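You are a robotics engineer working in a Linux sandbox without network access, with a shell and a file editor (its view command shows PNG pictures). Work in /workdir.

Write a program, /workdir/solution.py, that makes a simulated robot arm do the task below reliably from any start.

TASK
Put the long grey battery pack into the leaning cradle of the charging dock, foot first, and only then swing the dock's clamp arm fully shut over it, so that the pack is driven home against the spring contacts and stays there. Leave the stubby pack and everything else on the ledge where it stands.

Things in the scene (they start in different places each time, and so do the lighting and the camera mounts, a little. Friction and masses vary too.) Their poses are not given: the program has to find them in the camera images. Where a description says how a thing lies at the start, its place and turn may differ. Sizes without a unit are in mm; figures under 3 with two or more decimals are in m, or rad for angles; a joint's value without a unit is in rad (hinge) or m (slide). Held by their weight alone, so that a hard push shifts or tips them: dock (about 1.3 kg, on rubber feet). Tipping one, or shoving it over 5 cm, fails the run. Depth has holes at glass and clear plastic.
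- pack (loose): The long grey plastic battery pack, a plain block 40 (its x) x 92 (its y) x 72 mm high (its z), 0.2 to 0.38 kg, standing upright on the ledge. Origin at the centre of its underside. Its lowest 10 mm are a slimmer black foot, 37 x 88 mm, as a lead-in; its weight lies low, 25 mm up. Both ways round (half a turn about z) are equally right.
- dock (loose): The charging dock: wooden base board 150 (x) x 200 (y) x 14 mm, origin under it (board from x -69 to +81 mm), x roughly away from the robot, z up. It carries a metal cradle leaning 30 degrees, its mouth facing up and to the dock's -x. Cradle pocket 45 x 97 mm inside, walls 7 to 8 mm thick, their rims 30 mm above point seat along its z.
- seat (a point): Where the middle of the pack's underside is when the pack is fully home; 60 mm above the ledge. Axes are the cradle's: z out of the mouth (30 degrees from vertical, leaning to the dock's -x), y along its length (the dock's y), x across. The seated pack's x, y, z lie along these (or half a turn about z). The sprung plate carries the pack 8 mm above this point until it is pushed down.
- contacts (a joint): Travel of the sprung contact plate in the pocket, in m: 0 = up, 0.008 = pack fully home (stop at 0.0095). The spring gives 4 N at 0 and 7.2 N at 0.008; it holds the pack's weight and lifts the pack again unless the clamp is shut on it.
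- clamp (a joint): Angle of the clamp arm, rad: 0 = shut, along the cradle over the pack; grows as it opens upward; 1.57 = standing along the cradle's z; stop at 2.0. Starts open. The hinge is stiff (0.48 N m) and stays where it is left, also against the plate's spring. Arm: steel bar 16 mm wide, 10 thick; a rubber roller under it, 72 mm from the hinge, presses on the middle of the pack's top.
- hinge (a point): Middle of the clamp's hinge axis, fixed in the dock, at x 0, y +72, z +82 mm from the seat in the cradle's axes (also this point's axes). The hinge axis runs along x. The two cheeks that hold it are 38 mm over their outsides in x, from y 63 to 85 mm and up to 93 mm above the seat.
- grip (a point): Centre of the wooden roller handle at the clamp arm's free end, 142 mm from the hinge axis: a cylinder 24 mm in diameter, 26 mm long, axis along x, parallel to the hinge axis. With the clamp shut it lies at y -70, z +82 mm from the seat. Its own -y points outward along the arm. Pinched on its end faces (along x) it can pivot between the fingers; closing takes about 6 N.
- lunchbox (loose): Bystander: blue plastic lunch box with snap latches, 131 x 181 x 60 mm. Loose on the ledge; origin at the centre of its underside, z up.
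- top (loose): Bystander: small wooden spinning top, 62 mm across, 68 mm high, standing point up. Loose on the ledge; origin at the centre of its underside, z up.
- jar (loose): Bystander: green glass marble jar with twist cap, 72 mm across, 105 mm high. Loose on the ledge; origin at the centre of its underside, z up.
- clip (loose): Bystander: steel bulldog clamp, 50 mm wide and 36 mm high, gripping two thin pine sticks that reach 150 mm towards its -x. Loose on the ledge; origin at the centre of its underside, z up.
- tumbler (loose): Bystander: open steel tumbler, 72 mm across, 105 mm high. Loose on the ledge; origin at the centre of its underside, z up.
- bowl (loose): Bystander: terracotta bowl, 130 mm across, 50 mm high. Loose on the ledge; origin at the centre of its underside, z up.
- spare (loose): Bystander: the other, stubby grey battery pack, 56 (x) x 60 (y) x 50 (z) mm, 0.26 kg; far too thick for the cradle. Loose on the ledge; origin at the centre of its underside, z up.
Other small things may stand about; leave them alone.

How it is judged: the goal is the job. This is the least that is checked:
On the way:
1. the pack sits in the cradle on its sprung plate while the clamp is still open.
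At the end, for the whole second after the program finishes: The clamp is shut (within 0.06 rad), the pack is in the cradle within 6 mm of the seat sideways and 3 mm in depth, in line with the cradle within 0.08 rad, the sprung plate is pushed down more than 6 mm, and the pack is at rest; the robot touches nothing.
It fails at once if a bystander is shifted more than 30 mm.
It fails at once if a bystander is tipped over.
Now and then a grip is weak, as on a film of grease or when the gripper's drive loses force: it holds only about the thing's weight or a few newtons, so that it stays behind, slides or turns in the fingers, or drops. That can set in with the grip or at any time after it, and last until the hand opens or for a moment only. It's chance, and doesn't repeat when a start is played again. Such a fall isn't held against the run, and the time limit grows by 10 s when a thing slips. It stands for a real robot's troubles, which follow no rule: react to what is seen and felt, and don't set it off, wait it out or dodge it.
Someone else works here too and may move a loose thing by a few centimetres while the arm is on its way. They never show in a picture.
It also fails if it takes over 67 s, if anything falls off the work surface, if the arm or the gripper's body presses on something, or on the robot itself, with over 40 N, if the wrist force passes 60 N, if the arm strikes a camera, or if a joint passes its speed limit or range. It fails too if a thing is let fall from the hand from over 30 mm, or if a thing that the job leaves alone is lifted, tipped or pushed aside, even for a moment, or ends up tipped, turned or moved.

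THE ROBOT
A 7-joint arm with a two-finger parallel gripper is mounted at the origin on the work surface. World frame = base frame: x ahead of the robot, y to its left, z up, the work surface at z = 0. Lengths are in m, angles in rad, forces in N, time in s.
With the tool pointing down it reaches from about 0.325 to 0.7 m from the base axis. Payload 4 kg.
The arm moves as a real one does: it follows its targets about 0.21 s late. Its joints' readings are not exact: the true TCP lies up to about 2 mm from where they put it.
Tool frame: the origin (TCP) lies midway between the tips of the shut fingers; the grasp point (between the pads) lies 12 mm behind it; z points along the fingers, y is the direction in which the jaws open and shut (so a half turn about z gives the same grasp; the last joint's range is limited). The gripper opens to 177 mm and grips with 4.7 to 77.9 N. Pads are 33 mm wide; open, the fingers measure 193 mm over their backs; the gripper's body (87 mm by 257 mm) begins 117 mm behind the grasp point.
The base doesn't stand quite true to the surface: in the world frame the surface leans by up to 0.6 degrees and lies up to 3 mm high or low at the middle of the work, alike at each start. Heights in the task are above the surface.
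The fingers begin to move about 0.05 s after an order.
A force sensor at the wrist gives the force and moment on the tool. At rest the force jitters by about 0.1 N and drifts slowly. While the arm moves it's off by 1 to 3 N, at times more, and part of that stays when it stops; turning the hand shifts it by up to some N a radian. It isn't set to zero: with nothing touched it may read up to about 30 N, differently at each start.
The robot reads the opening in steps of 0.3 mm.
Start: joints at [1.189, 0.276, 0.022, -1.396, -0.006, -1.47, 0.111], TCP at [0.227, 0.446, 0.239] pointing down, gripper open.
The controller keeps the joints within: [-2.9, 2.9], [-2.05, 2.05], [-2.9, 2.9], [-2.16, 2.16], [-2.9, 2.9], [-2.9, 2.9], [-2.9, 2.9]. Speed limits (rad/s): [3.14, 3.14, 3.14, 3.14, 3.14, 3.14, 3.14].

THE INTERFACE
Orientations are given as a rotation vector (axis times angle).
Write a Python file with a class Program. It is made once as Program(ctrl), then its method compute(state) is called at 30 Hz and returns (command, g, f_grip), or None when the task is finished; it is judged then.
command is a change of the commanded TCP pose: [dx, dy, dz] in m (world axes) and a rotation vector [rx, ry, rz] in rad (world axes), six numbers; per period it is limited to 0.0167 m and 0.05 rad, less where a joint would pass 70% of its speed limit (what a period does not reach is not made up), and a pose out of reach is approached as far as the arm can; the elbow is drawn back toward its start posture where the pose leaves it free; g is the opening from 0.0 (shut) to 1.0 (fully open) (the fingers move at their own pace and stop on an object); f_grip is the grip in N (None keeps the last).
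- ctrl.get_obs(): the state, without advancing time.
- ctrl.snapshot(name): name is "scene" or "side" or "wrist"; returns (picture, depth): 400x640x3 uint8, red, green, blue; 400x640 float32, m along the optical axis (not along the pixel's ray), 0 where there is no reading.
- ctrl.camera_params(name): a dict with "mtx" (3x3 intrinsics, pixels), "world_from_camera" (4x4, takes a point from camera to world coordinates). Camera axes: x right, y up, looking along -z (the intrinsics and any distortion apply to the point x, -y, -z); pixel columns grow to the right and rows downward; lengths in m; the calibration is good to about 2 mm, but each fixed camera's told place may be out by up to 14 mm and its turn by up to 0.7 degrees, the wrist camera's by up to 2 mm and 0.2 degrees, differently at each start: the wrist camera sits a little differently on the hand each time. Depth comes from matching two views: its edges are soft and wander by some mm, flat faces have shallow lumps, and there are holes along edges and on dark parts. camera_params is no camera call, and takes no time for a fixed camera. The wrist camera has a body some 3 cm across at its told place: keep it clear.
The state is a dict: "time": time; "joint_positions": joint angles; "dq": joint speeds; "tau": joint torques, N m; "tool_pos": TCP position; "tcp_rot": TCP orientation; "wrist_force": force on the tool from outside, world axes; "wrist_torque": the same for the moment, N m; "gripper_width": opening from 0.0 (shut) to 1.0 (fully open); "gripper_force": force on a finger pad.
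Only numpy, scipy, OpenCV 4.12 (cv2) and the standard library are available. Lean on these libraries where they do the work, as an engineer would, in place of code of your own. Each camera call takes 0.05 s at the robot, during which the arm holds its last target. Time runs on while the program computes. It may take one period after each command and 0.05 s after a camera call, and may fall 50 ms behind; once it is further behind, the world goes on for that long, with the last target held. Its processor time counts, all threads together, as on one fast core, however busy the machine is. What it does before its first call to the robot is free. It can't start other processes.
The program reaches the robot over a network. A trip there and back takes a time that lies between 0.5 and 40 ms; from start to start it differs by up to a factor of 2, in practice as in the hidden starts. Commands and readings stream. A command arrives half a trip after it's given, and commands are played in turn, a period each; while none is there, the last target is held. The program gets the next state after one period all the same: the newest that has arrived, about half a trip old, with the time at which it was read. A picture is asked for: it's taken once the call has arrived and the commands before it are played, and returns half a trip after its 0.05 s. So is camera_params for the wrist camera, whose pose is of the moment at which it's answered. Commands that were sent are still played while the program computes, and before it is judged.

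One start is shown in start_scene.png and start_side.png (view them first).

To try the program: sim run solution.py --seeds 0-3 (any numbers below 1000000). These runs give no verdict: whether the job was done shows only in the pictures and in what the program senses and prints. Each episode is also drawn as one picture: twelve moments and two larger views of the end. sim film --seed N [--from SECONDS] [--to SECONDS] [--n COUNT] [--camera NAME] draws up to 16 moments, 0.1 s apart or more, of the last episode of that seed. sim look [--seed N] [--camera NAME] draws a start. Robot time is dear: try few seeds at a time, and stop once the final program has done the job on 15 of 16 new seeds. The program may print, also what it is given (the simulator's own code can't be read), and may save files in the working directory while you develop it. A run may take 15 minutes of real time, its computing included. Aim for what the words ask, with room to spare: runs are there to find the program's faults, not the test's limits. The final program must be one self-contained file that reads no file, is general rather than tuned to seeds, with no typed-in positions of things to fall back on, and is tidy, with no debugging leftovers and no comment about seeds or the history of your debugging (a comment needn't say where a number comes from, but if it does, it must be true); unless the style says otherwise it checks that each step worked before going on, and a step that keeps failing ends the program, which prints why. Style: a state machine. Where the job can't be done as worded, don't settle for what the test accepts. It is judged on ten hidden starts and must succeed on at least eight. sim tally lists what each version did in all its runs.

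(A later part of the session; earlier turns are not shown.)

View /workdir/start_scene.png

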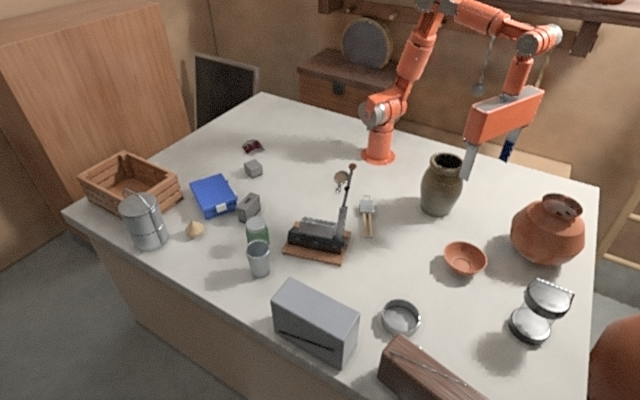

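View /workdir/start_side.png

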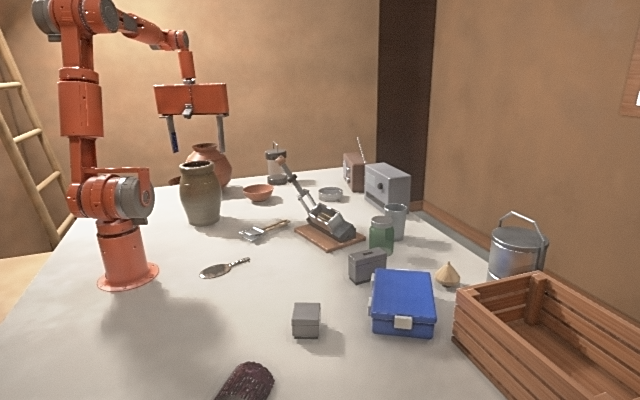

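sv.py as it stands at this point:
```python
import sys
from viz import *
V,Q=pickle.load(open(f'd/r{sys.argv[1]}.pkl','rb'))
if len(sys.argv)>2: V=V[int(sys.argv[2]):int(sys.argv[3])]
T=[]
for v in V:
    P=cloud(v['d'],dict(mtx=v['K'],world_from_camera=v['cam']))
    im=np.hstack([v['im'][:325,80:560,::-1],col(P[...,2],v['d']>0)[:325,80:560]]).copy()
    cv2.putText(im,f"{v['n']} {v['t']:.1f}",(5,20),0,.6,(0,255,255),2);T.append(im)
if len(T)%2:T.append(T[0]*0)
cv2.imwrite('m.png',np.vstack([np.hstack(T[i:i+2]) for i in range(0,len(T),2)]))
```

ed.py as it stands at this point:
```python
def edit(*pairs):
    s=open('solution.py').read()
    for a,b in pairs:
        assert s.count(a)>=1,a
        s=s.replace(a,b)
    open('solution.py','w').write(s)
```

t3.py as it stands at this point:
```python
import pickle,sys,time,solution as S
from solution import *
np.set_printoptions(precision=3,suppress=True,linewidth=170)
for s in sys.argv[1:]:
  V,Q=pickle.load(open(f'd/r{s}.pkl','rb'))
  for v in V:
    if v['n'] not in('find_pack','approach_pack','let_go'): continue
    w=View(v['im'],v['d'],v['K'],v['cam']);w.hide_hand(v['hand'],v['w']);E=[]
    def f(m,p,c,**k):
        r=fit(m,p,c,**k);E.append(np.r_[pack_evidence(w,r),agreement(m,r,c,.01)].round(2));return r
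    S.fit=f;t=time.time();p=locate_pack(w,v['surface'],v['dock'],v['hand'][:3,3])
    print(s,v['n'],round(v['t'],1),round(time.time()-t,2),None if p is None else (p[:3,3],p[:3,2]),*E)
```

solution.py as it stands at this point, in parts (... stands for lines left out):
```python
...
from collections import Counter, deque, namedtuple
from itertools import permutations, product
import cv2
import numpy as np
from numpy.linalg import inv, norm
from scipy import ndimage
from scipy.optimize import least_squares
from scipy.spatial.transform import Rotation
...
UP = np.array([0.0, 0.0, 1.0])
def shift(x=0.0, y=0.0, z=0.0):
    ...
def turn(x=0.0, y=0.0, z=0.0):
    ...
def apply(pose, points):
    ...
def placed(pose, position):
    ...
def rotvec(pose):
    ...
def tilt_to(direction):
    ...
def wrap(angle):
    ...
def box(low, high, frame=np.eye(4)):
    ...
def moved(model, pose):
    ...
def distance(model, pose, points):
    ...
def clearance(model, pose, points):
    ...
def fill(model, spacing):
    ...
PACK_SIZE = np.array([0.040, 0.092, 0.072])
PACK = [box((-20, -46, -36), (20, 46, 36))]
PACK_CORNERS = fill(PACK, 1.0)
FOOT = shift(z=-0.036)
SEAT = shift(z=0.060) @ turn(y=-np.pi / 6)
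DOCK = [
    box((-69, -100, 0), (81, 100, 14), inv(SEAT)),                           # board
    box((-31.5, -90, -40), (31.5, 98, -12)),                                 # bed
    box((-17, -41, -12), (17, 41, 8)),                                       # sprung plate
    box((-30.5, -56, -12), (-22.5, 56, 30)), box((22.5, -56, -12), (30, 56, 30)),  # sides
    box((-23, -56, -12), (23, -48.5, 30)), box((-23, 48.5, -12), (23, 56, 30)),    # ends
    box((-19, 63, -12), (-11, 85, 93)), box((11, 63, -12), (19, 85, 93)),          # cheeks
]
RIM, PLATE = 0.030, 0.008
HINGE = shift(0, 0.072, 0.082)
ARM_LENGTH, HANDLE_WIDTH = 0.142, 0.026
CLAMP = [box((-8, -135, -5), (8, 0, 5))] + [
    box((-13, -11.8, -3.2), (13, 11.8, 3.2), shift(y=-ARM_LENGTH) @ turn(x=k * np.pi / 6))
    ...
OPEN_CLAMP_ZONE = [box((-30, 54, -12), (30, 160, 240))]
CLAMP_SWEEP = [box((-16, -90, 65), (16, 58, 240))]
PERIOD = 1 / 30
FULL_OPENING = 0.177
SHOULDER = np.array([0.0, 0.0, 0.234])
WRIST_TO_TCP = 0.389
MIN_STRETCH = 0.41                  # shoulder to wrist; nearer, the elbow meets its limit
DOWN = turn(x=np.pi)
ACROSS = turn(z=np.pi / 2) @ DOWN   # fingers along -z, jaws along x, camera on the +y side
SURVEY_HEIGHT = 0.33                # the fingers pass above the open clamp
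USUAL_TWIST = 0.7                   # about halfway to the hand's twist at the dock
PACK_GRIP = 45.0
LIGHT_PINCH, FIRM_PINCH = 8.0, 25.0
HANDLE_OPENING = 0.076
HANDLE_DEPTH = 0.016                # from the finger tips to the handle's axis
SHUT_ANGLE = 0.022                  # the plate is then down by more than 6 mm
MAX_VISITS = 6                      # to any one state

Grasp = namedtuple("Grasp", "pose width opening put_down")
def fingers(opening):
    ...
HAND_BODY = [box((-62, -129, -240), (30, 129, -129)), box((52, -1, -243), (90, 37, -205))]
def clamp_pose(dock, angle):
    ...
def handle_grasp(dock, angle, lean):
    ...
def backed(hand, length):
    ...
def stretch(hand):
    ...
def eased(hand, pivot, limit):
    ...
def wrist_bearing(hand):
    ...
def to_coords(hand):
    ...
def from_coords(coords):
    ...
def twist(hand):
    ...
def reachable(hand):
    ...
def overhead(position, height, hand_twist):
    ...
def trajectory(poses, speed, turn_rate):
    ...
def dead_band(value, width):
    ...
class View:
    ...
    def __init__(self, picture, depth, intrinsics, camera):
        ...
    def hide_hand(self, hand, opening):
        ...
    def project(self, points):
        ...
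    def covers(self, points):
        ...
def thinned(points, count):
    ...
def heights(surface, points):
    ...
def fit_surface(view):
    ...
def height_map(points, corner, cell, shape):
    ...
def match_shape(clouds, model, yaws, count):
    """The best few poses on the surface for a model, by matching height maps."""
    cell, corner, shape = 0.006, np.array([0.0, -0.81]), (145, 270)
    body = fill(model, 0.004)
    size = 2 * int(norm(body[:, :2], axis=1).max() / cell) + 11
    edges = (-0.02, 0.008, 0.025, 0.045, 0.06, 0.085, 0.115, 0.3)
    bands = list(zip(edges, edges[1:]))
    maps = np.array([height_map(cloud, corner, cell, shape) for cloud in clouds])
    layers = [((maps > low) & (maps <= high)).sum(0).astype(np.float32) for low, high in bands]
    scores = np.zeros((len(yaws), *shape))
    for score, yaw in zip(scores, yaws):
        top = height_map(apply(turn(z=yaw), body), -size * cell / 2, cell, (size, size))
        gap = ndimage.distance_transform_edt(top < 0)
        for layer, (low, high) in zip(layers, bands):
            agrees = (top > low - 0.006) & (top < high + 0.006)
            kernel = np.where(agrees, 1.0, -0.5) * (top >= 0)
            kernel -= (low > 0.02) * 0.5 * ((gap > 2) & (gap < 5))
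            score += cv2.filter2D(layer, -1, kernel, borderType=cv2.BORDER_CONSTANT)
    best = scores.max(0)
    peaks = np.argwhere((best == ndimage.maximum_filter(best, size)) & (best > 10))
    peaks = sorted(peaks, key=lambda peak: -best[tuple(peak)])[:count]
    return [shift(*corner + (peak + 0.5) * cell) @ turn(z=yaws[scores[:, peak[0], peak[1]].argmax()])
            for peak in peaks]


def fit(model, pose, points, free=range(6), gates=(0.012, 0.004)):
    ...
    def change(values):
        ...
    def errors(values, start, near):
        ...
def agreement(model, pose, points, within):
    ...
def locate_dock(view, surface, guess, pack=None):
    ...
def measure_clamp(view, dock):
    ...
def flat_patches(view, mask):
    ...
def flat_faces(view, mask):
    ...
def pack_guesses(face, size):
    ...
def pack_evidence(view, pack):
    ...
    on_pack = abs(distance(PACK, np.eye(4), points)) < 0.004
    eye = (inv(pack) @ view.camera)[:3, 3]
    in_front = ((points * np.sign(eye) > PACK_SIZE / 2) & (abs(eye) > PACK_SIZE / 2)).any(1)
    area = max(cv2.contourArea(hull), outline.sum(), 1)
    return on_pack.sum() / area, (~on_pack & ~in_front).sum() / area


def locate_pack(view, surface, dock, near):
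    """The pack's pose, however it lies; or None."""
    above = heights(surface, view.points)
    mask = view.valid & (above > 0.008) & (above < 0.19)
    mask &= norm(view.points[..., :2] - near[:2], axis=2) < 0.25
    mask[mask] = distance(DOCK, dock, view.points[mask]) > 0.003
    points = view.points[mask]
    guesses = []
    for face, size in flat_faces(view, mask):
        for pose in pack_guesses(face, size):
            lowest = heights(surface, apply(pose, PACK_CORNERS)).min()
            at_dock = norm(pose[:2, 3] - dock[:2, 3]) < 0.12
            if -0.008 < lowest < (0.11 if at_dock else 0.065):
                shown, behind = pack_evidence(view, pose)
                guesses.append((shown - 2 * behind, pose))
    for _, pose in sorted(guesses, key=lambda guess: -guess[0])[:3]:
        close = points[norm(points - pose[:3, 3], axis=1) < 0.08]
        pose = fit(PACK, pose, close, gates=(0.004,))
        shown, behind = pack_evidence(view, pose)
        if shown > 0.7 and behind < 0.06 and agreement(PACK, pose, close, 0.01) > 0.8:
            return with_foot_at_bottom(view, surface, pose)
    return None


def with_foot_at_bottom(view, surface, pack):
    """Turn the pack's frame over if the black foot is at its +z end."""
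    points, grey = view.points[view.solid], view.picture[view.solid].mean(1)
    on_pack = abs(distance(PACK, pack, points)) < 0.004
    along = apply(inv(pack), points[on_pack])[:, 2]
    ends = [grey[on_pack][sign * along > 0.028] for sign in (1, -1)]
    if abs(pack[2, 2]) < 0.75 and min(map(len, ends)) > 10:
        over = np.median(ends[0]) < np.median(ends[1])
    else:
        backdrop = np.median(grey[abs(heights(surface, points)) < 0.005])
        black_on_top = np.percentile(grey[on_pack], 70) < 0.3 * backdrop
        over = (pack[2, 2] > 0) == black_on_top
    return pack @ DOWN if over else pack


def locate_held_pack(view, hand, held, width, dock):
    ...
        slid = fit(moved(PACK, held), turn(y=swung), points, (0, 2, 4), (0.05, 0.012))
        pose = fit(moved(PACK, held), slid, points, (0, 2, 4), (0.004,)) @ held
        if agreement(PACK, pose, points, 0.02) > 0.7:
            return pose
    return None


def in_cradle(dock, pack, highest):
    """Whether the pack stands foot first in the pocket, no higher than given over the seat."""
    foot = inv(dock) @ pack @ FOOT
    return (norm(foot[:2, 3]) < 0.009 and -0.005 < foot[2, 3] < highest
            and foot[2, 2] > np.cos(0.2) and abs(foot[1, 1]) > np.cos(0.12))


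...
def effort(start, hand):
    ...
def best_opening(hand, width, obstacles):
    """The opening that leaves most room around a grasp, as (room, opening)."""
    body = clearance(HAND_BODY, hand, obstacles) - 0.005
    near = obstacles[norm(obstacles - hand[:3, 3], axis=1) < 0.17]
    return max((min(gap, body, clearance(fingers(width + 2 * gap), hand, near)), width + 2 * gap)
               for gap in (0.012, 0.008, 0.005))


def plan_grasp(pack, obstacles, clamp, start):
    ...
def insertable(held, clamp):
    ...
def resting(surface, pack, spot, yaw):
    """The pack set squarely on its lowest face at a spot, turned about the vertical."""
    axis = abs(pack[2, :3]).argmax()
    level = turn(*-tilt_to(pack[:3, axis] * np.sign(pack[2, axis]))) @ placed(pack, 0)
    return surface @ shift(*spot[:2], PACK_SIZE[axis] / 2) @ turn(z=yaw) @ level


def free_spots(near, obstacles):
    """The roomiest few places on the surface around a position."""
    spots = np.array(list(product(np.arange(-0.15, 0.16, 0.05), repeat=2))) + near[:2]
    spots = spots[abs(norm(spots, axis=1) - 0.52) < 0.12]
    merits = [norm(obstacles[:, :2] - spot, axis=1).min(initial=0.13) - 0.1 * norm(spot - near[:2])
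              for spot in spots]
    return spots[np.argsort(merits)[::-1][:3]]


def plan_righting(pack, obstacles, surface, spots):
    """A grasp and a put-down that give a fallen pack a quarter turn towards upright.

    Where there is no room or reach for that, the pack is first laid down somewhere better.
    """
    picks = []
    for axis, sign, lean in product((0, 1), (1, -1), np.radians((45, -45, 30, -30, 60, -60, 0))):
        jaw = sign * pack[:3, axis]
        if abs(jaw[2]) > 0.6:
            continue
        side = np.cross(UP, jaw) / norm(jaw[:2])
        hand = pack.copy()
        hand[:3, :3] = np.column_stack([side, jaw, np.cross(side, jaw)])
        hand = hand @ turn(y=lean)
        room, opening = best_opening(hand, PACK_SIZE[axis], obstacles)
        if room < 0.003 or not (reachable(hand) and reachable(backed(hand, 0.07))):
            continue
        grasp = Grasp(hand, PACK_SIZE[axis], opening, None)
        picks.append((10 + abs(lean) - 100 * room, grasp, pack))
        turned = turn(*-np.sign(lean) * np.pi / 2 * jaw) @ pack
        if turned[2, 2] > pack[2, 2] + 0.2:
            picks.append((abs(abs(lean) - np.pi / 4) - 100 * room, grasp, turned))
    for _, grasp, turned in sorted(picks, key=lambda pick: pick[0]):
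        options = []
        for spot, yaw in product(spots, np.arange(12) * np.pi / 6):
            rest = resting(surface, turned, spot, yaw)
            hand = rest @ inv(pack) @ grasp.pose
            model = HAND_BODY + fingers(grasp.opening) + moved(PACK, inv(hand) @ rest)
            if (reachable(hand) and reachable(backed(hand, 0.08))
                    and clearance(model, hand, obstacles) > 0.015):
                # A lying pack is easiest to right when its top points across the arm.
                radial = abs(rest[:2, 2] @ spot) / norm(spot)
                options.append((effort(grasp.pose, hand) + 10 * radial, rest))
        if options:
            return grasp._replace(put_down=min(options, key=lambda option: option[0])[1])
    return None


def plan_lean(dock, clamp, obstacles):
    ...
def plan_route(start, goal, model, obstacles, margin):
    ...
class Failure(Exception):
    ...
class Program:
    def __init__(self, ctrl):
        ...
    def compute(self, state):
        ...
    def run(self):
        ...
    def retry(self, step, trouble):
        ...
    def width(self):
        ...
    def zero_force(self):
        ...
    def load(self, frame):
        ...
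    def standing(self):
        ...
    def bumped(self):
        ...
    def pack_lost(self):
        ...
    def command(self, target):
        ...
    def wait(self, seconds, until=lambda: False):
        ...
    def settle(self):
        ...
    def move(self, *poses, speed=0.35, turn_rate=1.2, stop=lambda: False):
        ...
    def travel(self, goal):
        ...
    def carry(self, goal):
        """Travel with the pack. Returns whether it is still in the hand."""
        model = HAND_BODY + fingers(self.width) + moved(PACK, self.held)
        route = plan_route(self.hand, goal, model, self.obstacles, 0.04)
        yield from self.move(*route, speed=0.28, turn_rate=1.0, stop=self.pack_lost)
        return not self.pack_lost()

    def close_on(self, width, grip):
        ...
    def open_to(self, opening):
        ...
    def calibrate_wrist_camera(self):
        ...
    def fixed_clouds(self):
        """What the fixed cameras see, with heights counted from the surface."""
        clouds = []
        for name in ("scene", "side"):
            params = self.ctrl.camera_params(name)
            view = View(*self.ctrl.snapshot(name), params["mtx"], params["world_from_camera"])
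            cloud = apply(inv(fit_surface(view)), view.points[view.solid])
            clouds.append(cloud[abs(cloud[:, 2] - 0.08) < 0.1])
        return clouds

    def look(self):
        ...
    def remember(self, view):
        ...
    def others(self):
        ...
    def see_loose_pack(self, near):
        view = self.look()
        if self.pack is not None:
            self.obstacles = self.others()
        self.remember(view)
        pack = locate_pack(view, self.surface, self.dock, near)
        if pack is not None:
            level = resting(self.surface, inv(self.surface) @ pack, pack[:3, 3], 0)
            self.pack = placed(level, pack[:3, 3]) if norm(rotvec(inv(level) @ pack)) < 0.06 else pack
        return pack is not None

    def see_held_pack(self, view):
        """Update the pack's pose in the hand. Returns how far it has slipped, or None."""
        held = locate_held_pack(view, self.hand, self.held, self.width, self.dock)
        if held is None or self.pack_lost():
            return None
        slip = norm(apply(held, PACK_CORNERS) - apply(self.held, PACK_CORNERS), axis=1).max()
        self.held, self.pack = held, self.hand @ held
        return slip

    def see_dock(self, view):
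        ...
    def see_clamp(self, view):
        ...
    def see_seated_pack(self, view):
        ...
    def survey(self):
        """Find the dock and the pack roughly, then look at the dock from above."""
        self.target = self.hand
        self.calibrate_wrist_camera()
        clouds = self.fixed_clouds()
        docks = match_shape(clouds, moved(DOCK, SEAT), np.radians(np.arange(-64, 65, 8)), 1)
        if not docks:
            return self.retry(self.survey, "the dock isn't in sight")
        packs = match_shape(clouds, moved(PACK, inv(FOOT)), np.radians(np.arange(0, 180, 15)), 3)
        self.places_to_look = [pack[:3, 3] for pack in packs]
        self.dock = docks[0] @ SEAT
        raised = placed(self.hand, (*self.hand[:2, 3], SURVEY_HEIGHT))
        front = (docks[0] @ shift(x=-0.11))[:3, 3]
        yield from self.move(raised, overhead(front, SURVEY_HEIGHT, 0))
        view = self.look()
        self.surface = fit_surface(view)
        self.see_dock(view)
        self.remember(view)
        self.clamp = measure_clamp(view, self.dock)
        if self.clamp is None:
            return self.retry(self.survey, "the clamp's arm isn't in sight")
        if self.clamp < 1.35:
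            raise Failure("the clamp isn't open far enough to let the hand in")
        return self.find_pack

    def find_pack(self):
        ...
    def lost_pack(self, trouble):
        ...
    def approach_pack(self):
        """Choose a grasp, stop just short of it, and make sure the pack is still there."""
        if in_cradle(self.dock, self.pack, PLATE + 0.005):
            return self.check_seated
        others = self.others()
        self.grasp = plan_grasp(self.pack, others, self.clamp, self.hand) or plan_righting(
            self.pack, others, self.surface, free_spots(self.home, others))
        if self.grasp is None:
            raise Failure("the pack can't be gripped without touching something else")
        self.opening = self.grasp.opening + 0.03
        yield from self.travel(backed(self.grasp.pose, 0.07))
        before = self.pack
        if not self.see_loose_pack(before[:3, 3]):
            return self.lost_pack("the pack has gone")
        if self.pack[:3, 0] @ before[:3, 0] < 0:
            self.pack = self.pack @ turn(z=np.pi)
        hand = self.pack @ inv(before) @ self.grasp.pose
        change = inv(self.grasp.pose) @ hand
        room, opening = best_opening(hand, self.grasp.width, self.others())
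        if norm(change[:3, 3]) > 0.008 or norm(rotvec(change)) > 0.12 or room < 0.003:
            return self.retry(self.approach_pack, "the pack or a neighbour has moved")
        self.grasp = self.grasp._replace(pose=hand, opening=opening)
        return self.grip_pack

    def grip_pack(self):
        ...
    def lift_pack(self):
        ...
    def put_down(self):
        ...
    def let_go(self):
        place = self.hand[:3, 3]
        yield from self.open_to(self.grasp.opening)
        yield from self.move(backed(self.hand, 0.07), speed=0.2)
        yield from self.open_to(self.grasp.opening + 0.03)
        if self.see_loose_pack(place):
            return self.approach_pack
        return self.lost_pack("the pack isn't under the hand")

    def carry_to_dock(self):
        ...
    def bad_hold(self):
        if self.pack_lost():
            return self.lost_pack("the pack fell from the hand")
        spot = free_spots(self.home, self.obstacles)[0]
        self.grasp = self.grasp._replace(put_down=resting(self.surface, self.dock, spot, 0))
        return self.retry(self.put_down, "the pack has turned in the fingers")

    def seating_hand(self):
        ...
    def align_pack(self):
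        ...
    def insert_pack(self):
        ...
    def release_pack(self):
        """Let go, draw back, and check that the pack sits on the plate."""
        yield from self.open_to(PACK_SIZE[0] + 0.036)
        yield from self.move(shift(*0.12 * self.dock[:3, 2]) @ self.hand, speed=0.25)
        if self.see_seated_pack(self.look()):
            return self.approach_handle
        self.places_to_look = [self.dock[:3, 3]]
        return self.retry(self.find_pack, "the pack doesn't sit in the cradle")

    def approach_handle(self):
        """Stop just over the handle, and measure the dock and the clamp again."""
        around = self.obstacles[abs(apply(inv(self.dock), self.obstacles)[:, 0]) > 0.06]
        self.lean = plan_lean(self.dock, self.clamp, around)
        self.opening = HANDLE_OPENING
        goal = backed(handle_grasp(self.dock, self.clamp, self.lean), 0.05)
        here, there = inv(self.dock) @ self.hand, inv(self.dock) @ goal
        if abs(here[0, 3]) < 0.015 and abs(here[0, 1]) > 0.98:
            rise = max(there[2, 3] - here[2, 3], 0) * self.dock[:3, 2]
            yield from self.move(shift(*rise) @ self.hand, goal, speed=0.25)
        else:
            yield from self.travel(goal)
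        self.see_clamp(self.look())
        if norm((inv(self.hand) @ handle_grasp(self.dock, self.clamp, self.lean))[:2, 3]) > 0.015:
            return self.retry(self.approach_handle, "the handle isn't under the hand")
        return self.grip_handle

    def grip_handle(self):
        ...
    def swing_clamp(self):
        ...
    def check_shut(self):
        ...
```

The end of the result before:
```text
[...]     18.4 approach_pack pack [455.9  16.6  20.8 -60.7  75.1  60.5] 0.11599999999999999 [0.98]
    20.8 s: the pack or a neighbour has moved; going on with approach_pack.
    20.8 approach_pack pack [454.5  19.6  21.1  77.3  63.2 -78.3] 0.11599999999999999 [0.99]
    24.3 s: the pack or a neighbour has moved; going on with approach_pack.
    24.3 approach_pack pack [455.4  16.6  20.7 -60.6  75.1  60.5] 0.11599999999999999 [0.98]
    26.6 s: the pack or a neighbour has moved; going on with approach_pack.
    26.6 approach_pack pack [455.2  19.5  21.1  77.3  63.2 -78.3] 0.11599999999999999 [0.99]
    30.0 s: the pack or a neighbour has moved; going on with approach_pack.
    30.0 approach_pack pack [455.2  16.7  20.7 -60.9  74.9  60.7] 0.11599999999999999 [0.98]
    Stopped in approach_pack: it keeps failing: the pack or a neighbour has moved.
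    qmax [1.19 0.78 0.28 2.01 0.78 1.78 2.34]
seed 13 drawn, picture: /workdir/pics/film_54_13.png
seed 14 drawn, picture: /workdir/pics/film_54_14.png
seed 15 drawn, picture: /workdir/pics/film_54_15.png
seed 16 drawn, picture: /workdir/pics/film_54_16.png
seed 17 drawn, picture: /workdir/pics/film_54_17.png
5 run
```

```bash
cd /workdir; python3 sv.py 13 4 8; cp m.png a.png; python3 sv.py 17 4 6; cp m.png b.png; python3 sv.py 14 4 10; cp m.png c.png; python3 sv.py 15 4 6; python3 -c "
import cv2,numpy as np
cv2.imwrite('m.png',np.vstack([cv2.imread(f+'.png') for f in 'abcm']))"
```

View /workdir/m.png

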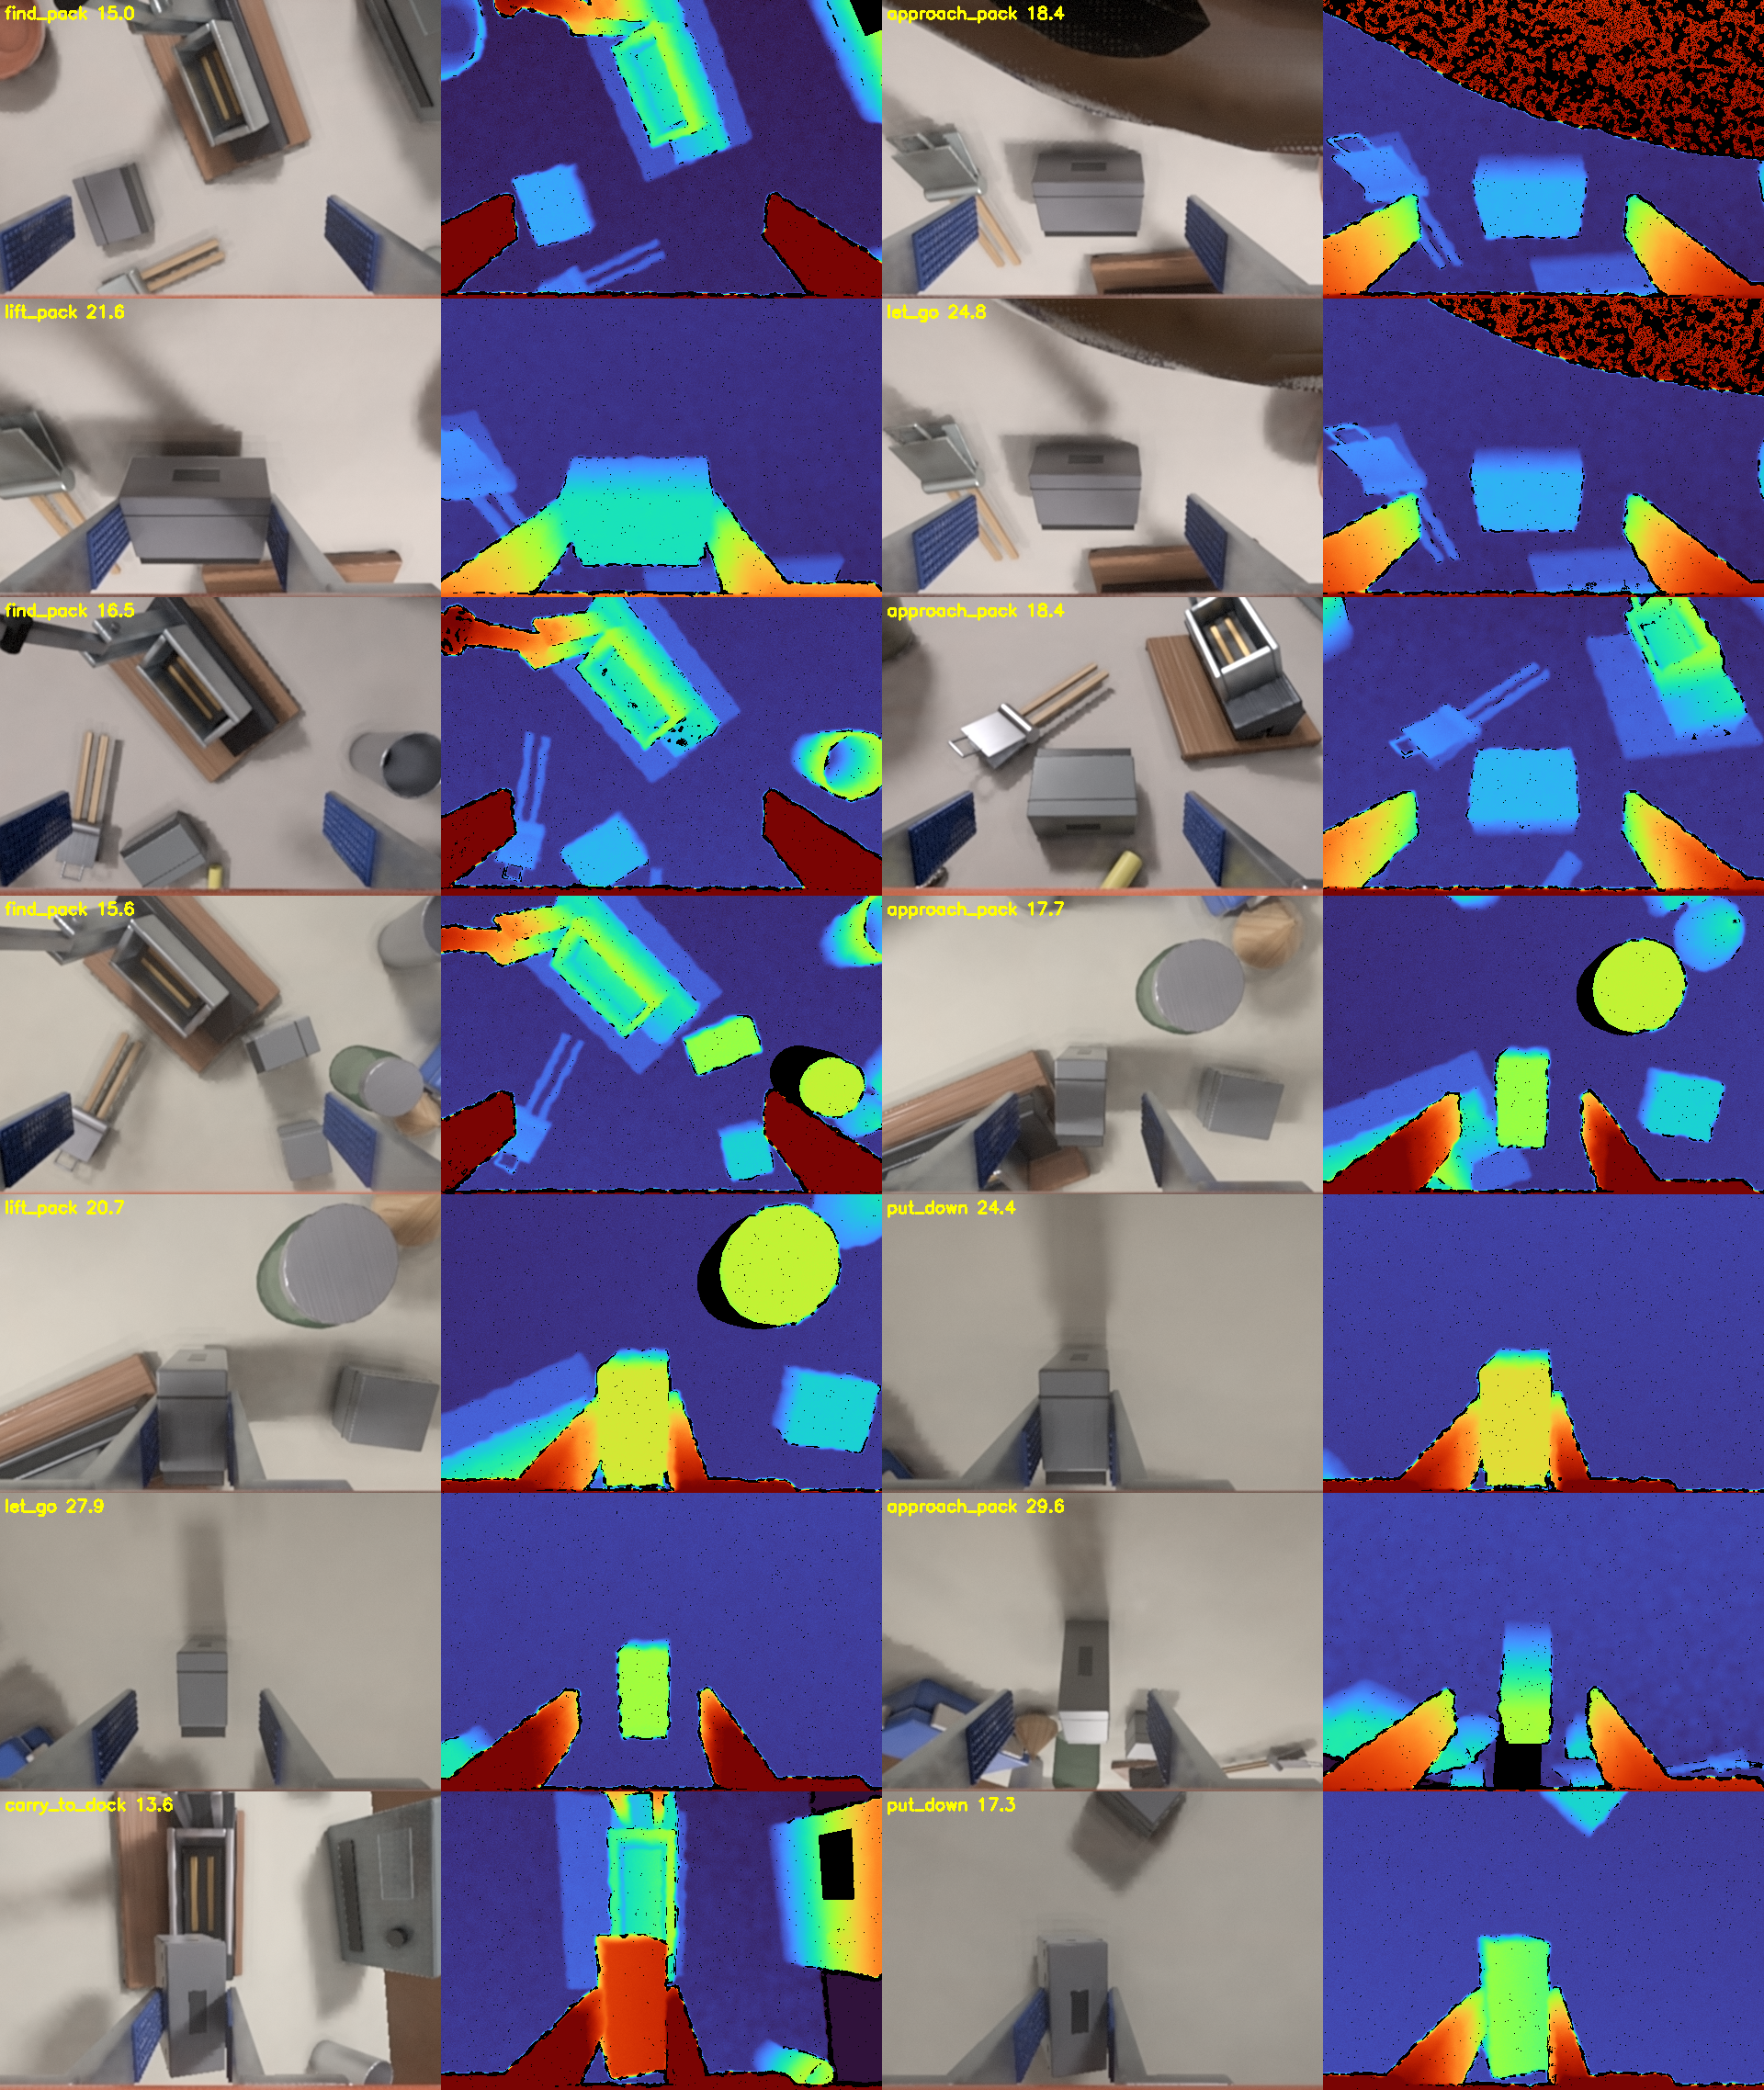

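```bash
cd /workdir; python3 - <<'E'
from ed import edit
s=open('solution.py').read()
a=s.index("def with_foot_at_bottom");b=s.index("def in_cradle")
s=s[:a]+'''def with_foot_at_bottom(view, surface, pack, before):
    """Turn the pack's frame over if the black foot is at its +z end."""
    points, grey = view.points[view.solid], view.picture[view.solid].mean(1) + 1
    on_pack = abs(distance(PACK, pack, points)) < 0.005
    local, shade = apply(inv(pack), points[on_pack]), grey[on_pack]
    axis = abs(pack[2, :3]).argmax()
    upper_face = local[:, axis] * np.sign(pack[2, axis]) > PACK_SIZE[axis] / 2 - 0.005
    vote = 0.0
    if axis == 2:
        backdrop = np.median(grey[abs(heights(surface, points)) < 0.005])
        vote = np.sign(pack[2, 2]) * np.log(np.percentile(shade, 70) / (0.3 * backdrop))
    else:
        ends = [shade[upper_face & (abs(local[:, 2] - end) < 0.004)] for end in (0.03, -0.03)]
        if min(map(len, ends)) > 10:
            vote = np.log(np.median(ends[0]) / np.median(ends[1]))
    if before is not None and norm(before[:3, 3] - pack[:3, 3]) < 0.045:
        vote += 0.4 * before[:3, 2] @ pack[:3, 2]
    return pack if vote >= 0 else pack @ DOWN


def locate_held_pack(view, surface, dock, hand, held, width):
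    """The pack's pose in the hand, starting from how it was held before; or None."""
    points = apply(inv(hand), view.points[view.valid & (heights(surface, view.points) > 0.007)])
    points = points[(abs(points[:, 1]) < width / 2 + 0.004) & (abs(points[:, 0]) < 0.07)
                    & (points[:, 2] < 0.03)]
    points = thinned(points, 6000)
    points = points[distance(DOCK + OPEN_CLAMP_ZONE, inv(hand) @ dock, points) > 0.002]
    if len(points) < 500:
        return None
    for swung, gate in ((0, 0.012), (0, 0.05), (0.4, 0.05), (-0.4, 0.05)):
        pose = fit(moved(PACK, held), turn(y=swung), points, (0, 2, 4), (gate, 0.012, 0.004)) @ held
        if agreement(PACK, pose, points, 0.02) > 0.7 and pack_evidence(view, hand @ pose)[1] < 0.1:
            return pose
    return None


'''+s[b:]
open('solution.py','w').write(s)
edit(
("def locate_pack(view, surface, dock, near):","def locate_pack(view, surface, dock, near, before):"),
("with_foot_at_bottom(view, surface, pose)","with_foot_at_bottom(view, surface, pose, before)"),
("locate_pack(view, self.surface, self.dock, near)","locate_pack(view, self.surface, self.dock, near, self.pack)"),
("locate_held_pack(view, self.hand, self.held, self.width, self.dock)","locate_held_pack(view, self.surface, self.dock, self.hand, self.held, self.width)"),
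("clouds.append(cloud[abs(cloud[:, 2] - 0.08) < 0.1])","clouds.append(cloud[(abs(cloud[:, 2] - 0.13) < 0.15) & (norm(cloud[:, :2], axis=1) < 1)])"),
("height_map(cloud, corner, cell, shape) for cloud in clouds])","height_map(cloud[cloud[:, 2] < 0.18], corner, cell, shape) for cloud in clouds])"),
("""        self.dock = docks[0] @ SEAT
""","""        self.dock = docks[0] @ SEAT
        tall = np.vstack([cloud[cloud[:, 2] > 0.12] for cloud in clouds])
        self.obstacles = tall[distance(fingers(self.width), self.hand, tall) > 0.03]
"""),
("free_spots(self.home, others))","free_spots([self.pack[:3, 3], self.home], others))"),
("free_spots(self.home, self.obstacles)","free_spots([self.home], self.obstacles)"),
('''def free_spots(near, obstacles):
    """The roomiest few places on the surface around a position."""
    spots = np.array(list(product(np.arange(-0.15, 0.16, 0.05), repeat=2))) + near[:2]
''','''def free_spots(places, obstacles):
    """The roomiest few spots on the surface around some places, best near the first."""
    grid = np.array(list(product(np.arange(-0.15, 0.16, 0.05), repeat=2)))
    spots, near = np.vstack([grid + place[:2] for place in places]), places[0][:2]
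'''),
("norm(spot - near[:2])","norm(spot - near)"),
("[::-1][:3]]","[::-1][:5]]"),
("clearance(HAND_BODY, hand, obstacles) - 0.005","min(clearance(HAND_BODY, backed(hand, back), obstacles) for back in (0, STANDOFF)) - 0.015"),
("backed(hand, 0.07)","backed(hand, STANDOFF)"),("backed(hand, 0.08)","backed(hand, STANDOFF)"),
("backed(self.grasp.pose, 0.07)","backed(self.grasp.pose, STANDOFF)"),("backed(self.hand, 0.07)","backed(self.hand, STANDOFF)"),
("and clearance(model, hand, obstacles) > 0.015):","and clearance(model, hand, obstacles) > 0.02\n                    and clearance(HAND_BODY, backed(hand, STANDOFF), obstacles) > 0.02):"),
("PACK_GRIP = 45.0","STANDOFF = 0.07                     # from a grasp back to the last look before it\nPACK_GRIP = 45.0"),
("speed=0.28","speed=0.25"),
)
E
sed -i "s/v\['hand'\]\[:3,3\])/v['hand'][:3,3],None)/" t3.py; sed 's/^    if before is not None and norm/    print("   vote",axis,round(abs(vote),2))\n&/' solution.py > /tmp/solution.py; cp t3.py /tmp/t3.py; python3 /tmp/t3.py 13 14 16 17 11 9 | cut -c1-110 | paste - - | cut -c1-150
```

```text
   vote 2 0.87	13 find_pack 5.6 0.08 (array([ 0.483, -0.298,  0.036]), array([ 0.004, -0.001,  1.   ])) [0.99 0.   0.97]
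   vote 2 0.83	13 approach_pack 7.3 0.07 (array([ 0.483, -0.297,  0.037]), array([0.01 , 0.023, 1.   ])) [1.   0.   0.97]
   vote 0 0.38	13 find_pack 15.0 0.08 (array([0.443, 0.229, 0.016]), array([-0.966,  0.257,  0.013])) [0.99 0.   0.97]
   vote 0 0.6	13 approach_pack 18.4 0.09 (array([0.447, 0.231, 0.019]), array([-0.967,  0.253,  0.013])) [0.99 0.   0.98]
   vote 0 0.5	13 let_go 24.8 0.1 (array([0.447, 0.23 , 0.019]), array([-0.968,  0.251,  0.009])) [1.   0.   0.98]
   vote 0 0.56	13 approach_pack 25.5 0.11 (array([0.447, 0.23 , 0.019]), array([-0.968,  0.251,  0.014])) [0.99 0.   0.98]
   vote 0 0.56	13 let_go 31.8 0.09 (array([0.448, 0.231, 0.019]), array([-0.97 ,  0.242,  0.012])) [0.99 0.   0.98]
   vote 0 0.54	13 approach_pack 32.6 0.11 (array([0.448, 0.23 , 0.019]), array([-0.97 ,  0.243,  0.015])) [0.99 0.   0.98]
   vote 0 0.56	13 let_go 39.3 0.13 (array([0.448, 0.23 , 0.019]), array([-0.97 ,  0.242,  0.016])) [1.   0.   0.98]
   vote 0 0.56	13 approach_pack 40.0 0.08 (array([0.448, 0.231, 0.019]), array([-0.971,  0.241,  0.013])) [0.99 0.   0.98]
   vote 0 0.53	13 let_go 46.4 0.08 (array([0.449, 0.231, 0.019]), array([-0.969,  0.248,  0.01 ])) [0.99 0.   0.98]
   vote 0 0.55	13 approach_pack 47.1 0.08 (array([0.449, 0.23 , 0.019]), array([-0.97 ,  0.243,  0.011])) [0.99 0.   0.98]
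   vote 0 0.52	13 let_go 53.4 0.08 (array([0.448, 0.232, 0.019]), array([-0.971,  0.24 ,  0.01 ])) [0.99 0.   0.98]
   vote 2 0.9	14 find_pack 6.1 0.08 (array([ 0.535, -0.419,  0.038]), array([0.001, 0.019, 1.   ])) [0.98 0.   0.97]
   vote 2 0.9	14 approach_pack 7.5 0.11 (array([ 0.535, -0.42 ,  0.039]), array([0.006, 0.012, 1.   ])) [1.   0.   0.97]
   vote 1 0.63	14 find_pack 15.6 0.06 (array([ 0.58 , -0.057,  0.046]), array([ 0.883, -0.469,  0.005])) [0.99 0.   0.97]
   vote 1 0.43	14 approach_pack 17.7 0.09 (array([ 0.58 , -0.055,  0.046]), array([ 0.866, -0.499,  0.012])) [0.99 0.   0.98]
   vote 1 0.39	14 let_go 27.9 0.1 (array([ 0.486, -0.369,  0.048]), array([-0.464, -0.885,  0.021])) [0.99 0.   0.98]
   vote 1 0.05	14 approach_pack 29.6 0.07 (array([ 0.485, -0.37 ,  0.05 ]), array([-0.462, -0.887,  0.012])) [0.99 0.   0.99]
   vote 1 0.49	14 approach_pack 32.1 0.06 (array([ 0.486, -0.37 ,  0.047]), array([-0.467, -0.884,  0.018])) [0.99 0.   0.98]
   vote 1 0.04	14 approach_pack 34.6 0.08 (array([ 0.486, -0.37 ,  0.05 ]), array([-0.464, -0.886,  0.01 ])) [0.99 0.   0.99]
   vote 1 0.49	14 approach_pack 37.2 0.07 (array([ 0.486, -0.37 ,  0.047]), array([-0.461, -0.887,  0.015])) [0.99 0.   0.98]
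   vote 2 0.93	16 find_pack 5.9 0.09 (array([ 0.455, -0.28 ,  0.04 ]), array([0.002, 0.012, 1.   ])) [0.99 0.   0.98]
   vote 2 0.91	16 approach_pack 7.3 0.09 (array([ 0.457, -0.282,  0.04 ]), array([0.001, 0.009, 1.   ])) [0.99 0.   0.97]
   vote 0 0.49	16 find_pack 14.7 0.08 (array([ 0.503, -0.059,  0.022]), array([-0.673,  0.739,  0.014])) [0.99 0.   0.97]
   vote 0 0.37	16 approach_pack 17.2 0.06 (array([ 0.506, -0.058,  0.023]), array([-0.674,  0.738,  0.012])) [0.99 0.   0.98]
   vote 0 0.37	16 let_go 23.4 0.07 (array([ 0.506, -0.059,  0.023]), array([-0.677,  0.736,  0.006])) [1.   0.   0.98]
   vote 0 0.36	16 approach_pack 24.2 0.11 (array([ 0.505, -0.059,  0.023]), array([-0.679,  0.734,  0.008])) [0.99 0.   0.98]
   vote 0 0.37	16 let_go 30.5 0.06 (array([ 0.504, -0.059,  0.023]), array([-0.684,  0.73 ,  0.007])) [0.99 0.   0.98]
   vote 0 0.39	16 approach_pack 31.3 0.06 (array([ 0.505, -0.059,  0.023]), array([-0.682,  0.731,  0.008])) [0.99 0.01 0.98]
   vote 0 0.4	16 let_go 37.7 0.06 (array([ 0.504, -0.058,  0.023]), array([-0.687,  0.727,  0.005])) [0.99 0.   0.98]
   vote 0 0.37	16 approach_pack 38.4 0.07 (array([ 0.504, -0.058,  0.023]), array([-0.688,  0.725,  0.007])) [0.99 0.   0.98]
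   vote 0 0.39	16 let_go 44.7 0.07 (array([ 0.504, -0.057,  0.023]), array([-0.69 ,  0.724,  0.011])) [0.99 0.   0.98]
   vote 0 0.39	16 approach_pack 45.5 0.07 (array([ 0.504, -0.057,  0.023]), array([-0.691,  0.723,  0.01 ])) [0.99 0.   0.98]
   vote 0 0.39	16 let_go 51.8 0.12 (array([ 0.505, -0.056,  0.023]), array([-0.692,  0.722,  0.006])) [0.99 0.   0.98]
   vote 2 0.89	17 find_pack 5.8 0.08 (array([ 0.396, -0.224,  0.04 ]), array([-0.001,  0.003,  1.   ])) [0.99 0.   0.97]
   vote 2 0.85	17 approach_pack 7.7 0.06 (array([ 0.397, -0.223,  0.04 ]), array([0.009, 0.009, 1.   ])) [1.   0.   0.98]
   vote 0 0.56	17 find_pack 16.5 0.08 (array([0.455, 0.017, 0.021]), array([-0.206, -0.978,  0.028])) [0.96 0.   0.98]
   vote 0 0.21	17 approach_pack 18.4 0.12 (array([0.456, 0.017, 0.021]), array([-0.205, -0.979,  0.019])) [0.99 0.   0.98]
   vote 0 0.99	17 approach_pack 20.8 0.09 (array([0.455, 0.02 , 0.021]), array([-0.203, -0.979,  0.024])) [0.99 0.   0.99]
   vote 0 0.21	17 approach_pack 24.3 0.08 (array([0.455, 0.017, 0.021]), array([-0.205, -0.978,  0.02 ])) [0.99 0.   0.98]
   vote 0 0.92	17 approach_pack 26.6 0.09 (array([0.455, 0.02 , 0.021]), array([-0.203, -0.979,  0.016])) [0.99 0.   0.99]
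   vote 0 0.22	17 approach_pack 30.0 0.11 (array([0.455, 0.017, 0.021]), array([-0.2  , -0.98 ,  0.018])) [0.99 0.   0.98]
   vote 2 0.81	11 find_pack 5.5 0.09 (array([ 0.506, -0.213,  0.035]), array([-0.007, -0.004,  1.   ])) [0.98 0.   0.96]
   vote 2 0.79	11 approach_pack 7.3 0.08 (array([ 0.506, -0.21 ,  0.035]), array([0.013, 0.018, 1.   ])) [0.99 0.   0.97]
   vote 2 0.92	9 find_pack 5.1 0.09 (array([ 0.613, -0.091,  0.036]), array([-0.008,  0.018,  1.   ])) [0.99 0.   0.96]
   vote 2 0.95	9 approach_pack 6.5 0.12 (array([ 0.594, -0.102,  0.036]), array([-0.   ,  0.009,  1.   ])) [0.99 0.   0.98]
   vote 2 0.93	9 approach_pack 7.4 0.14 (array([ 0.595, -0.102,  0.036]), array([-0.004,  0.008,  1.   ])) [0.99 0.   0.97]
   vote 2 0.93	9 let_go 13.8 0.12 (array([ 0.596, -0.103,  0.036]), array([-0.008,  0.014,  1.   ])) [0.99 0.   0.98]
   vote 2 0.94	9 approach_pack 14.5 0.15 (array([ 0.597, -0.103,  0.036]), array([-0.005,  0.01 ,  1.   ])) [0.99 0.   0.97]
```

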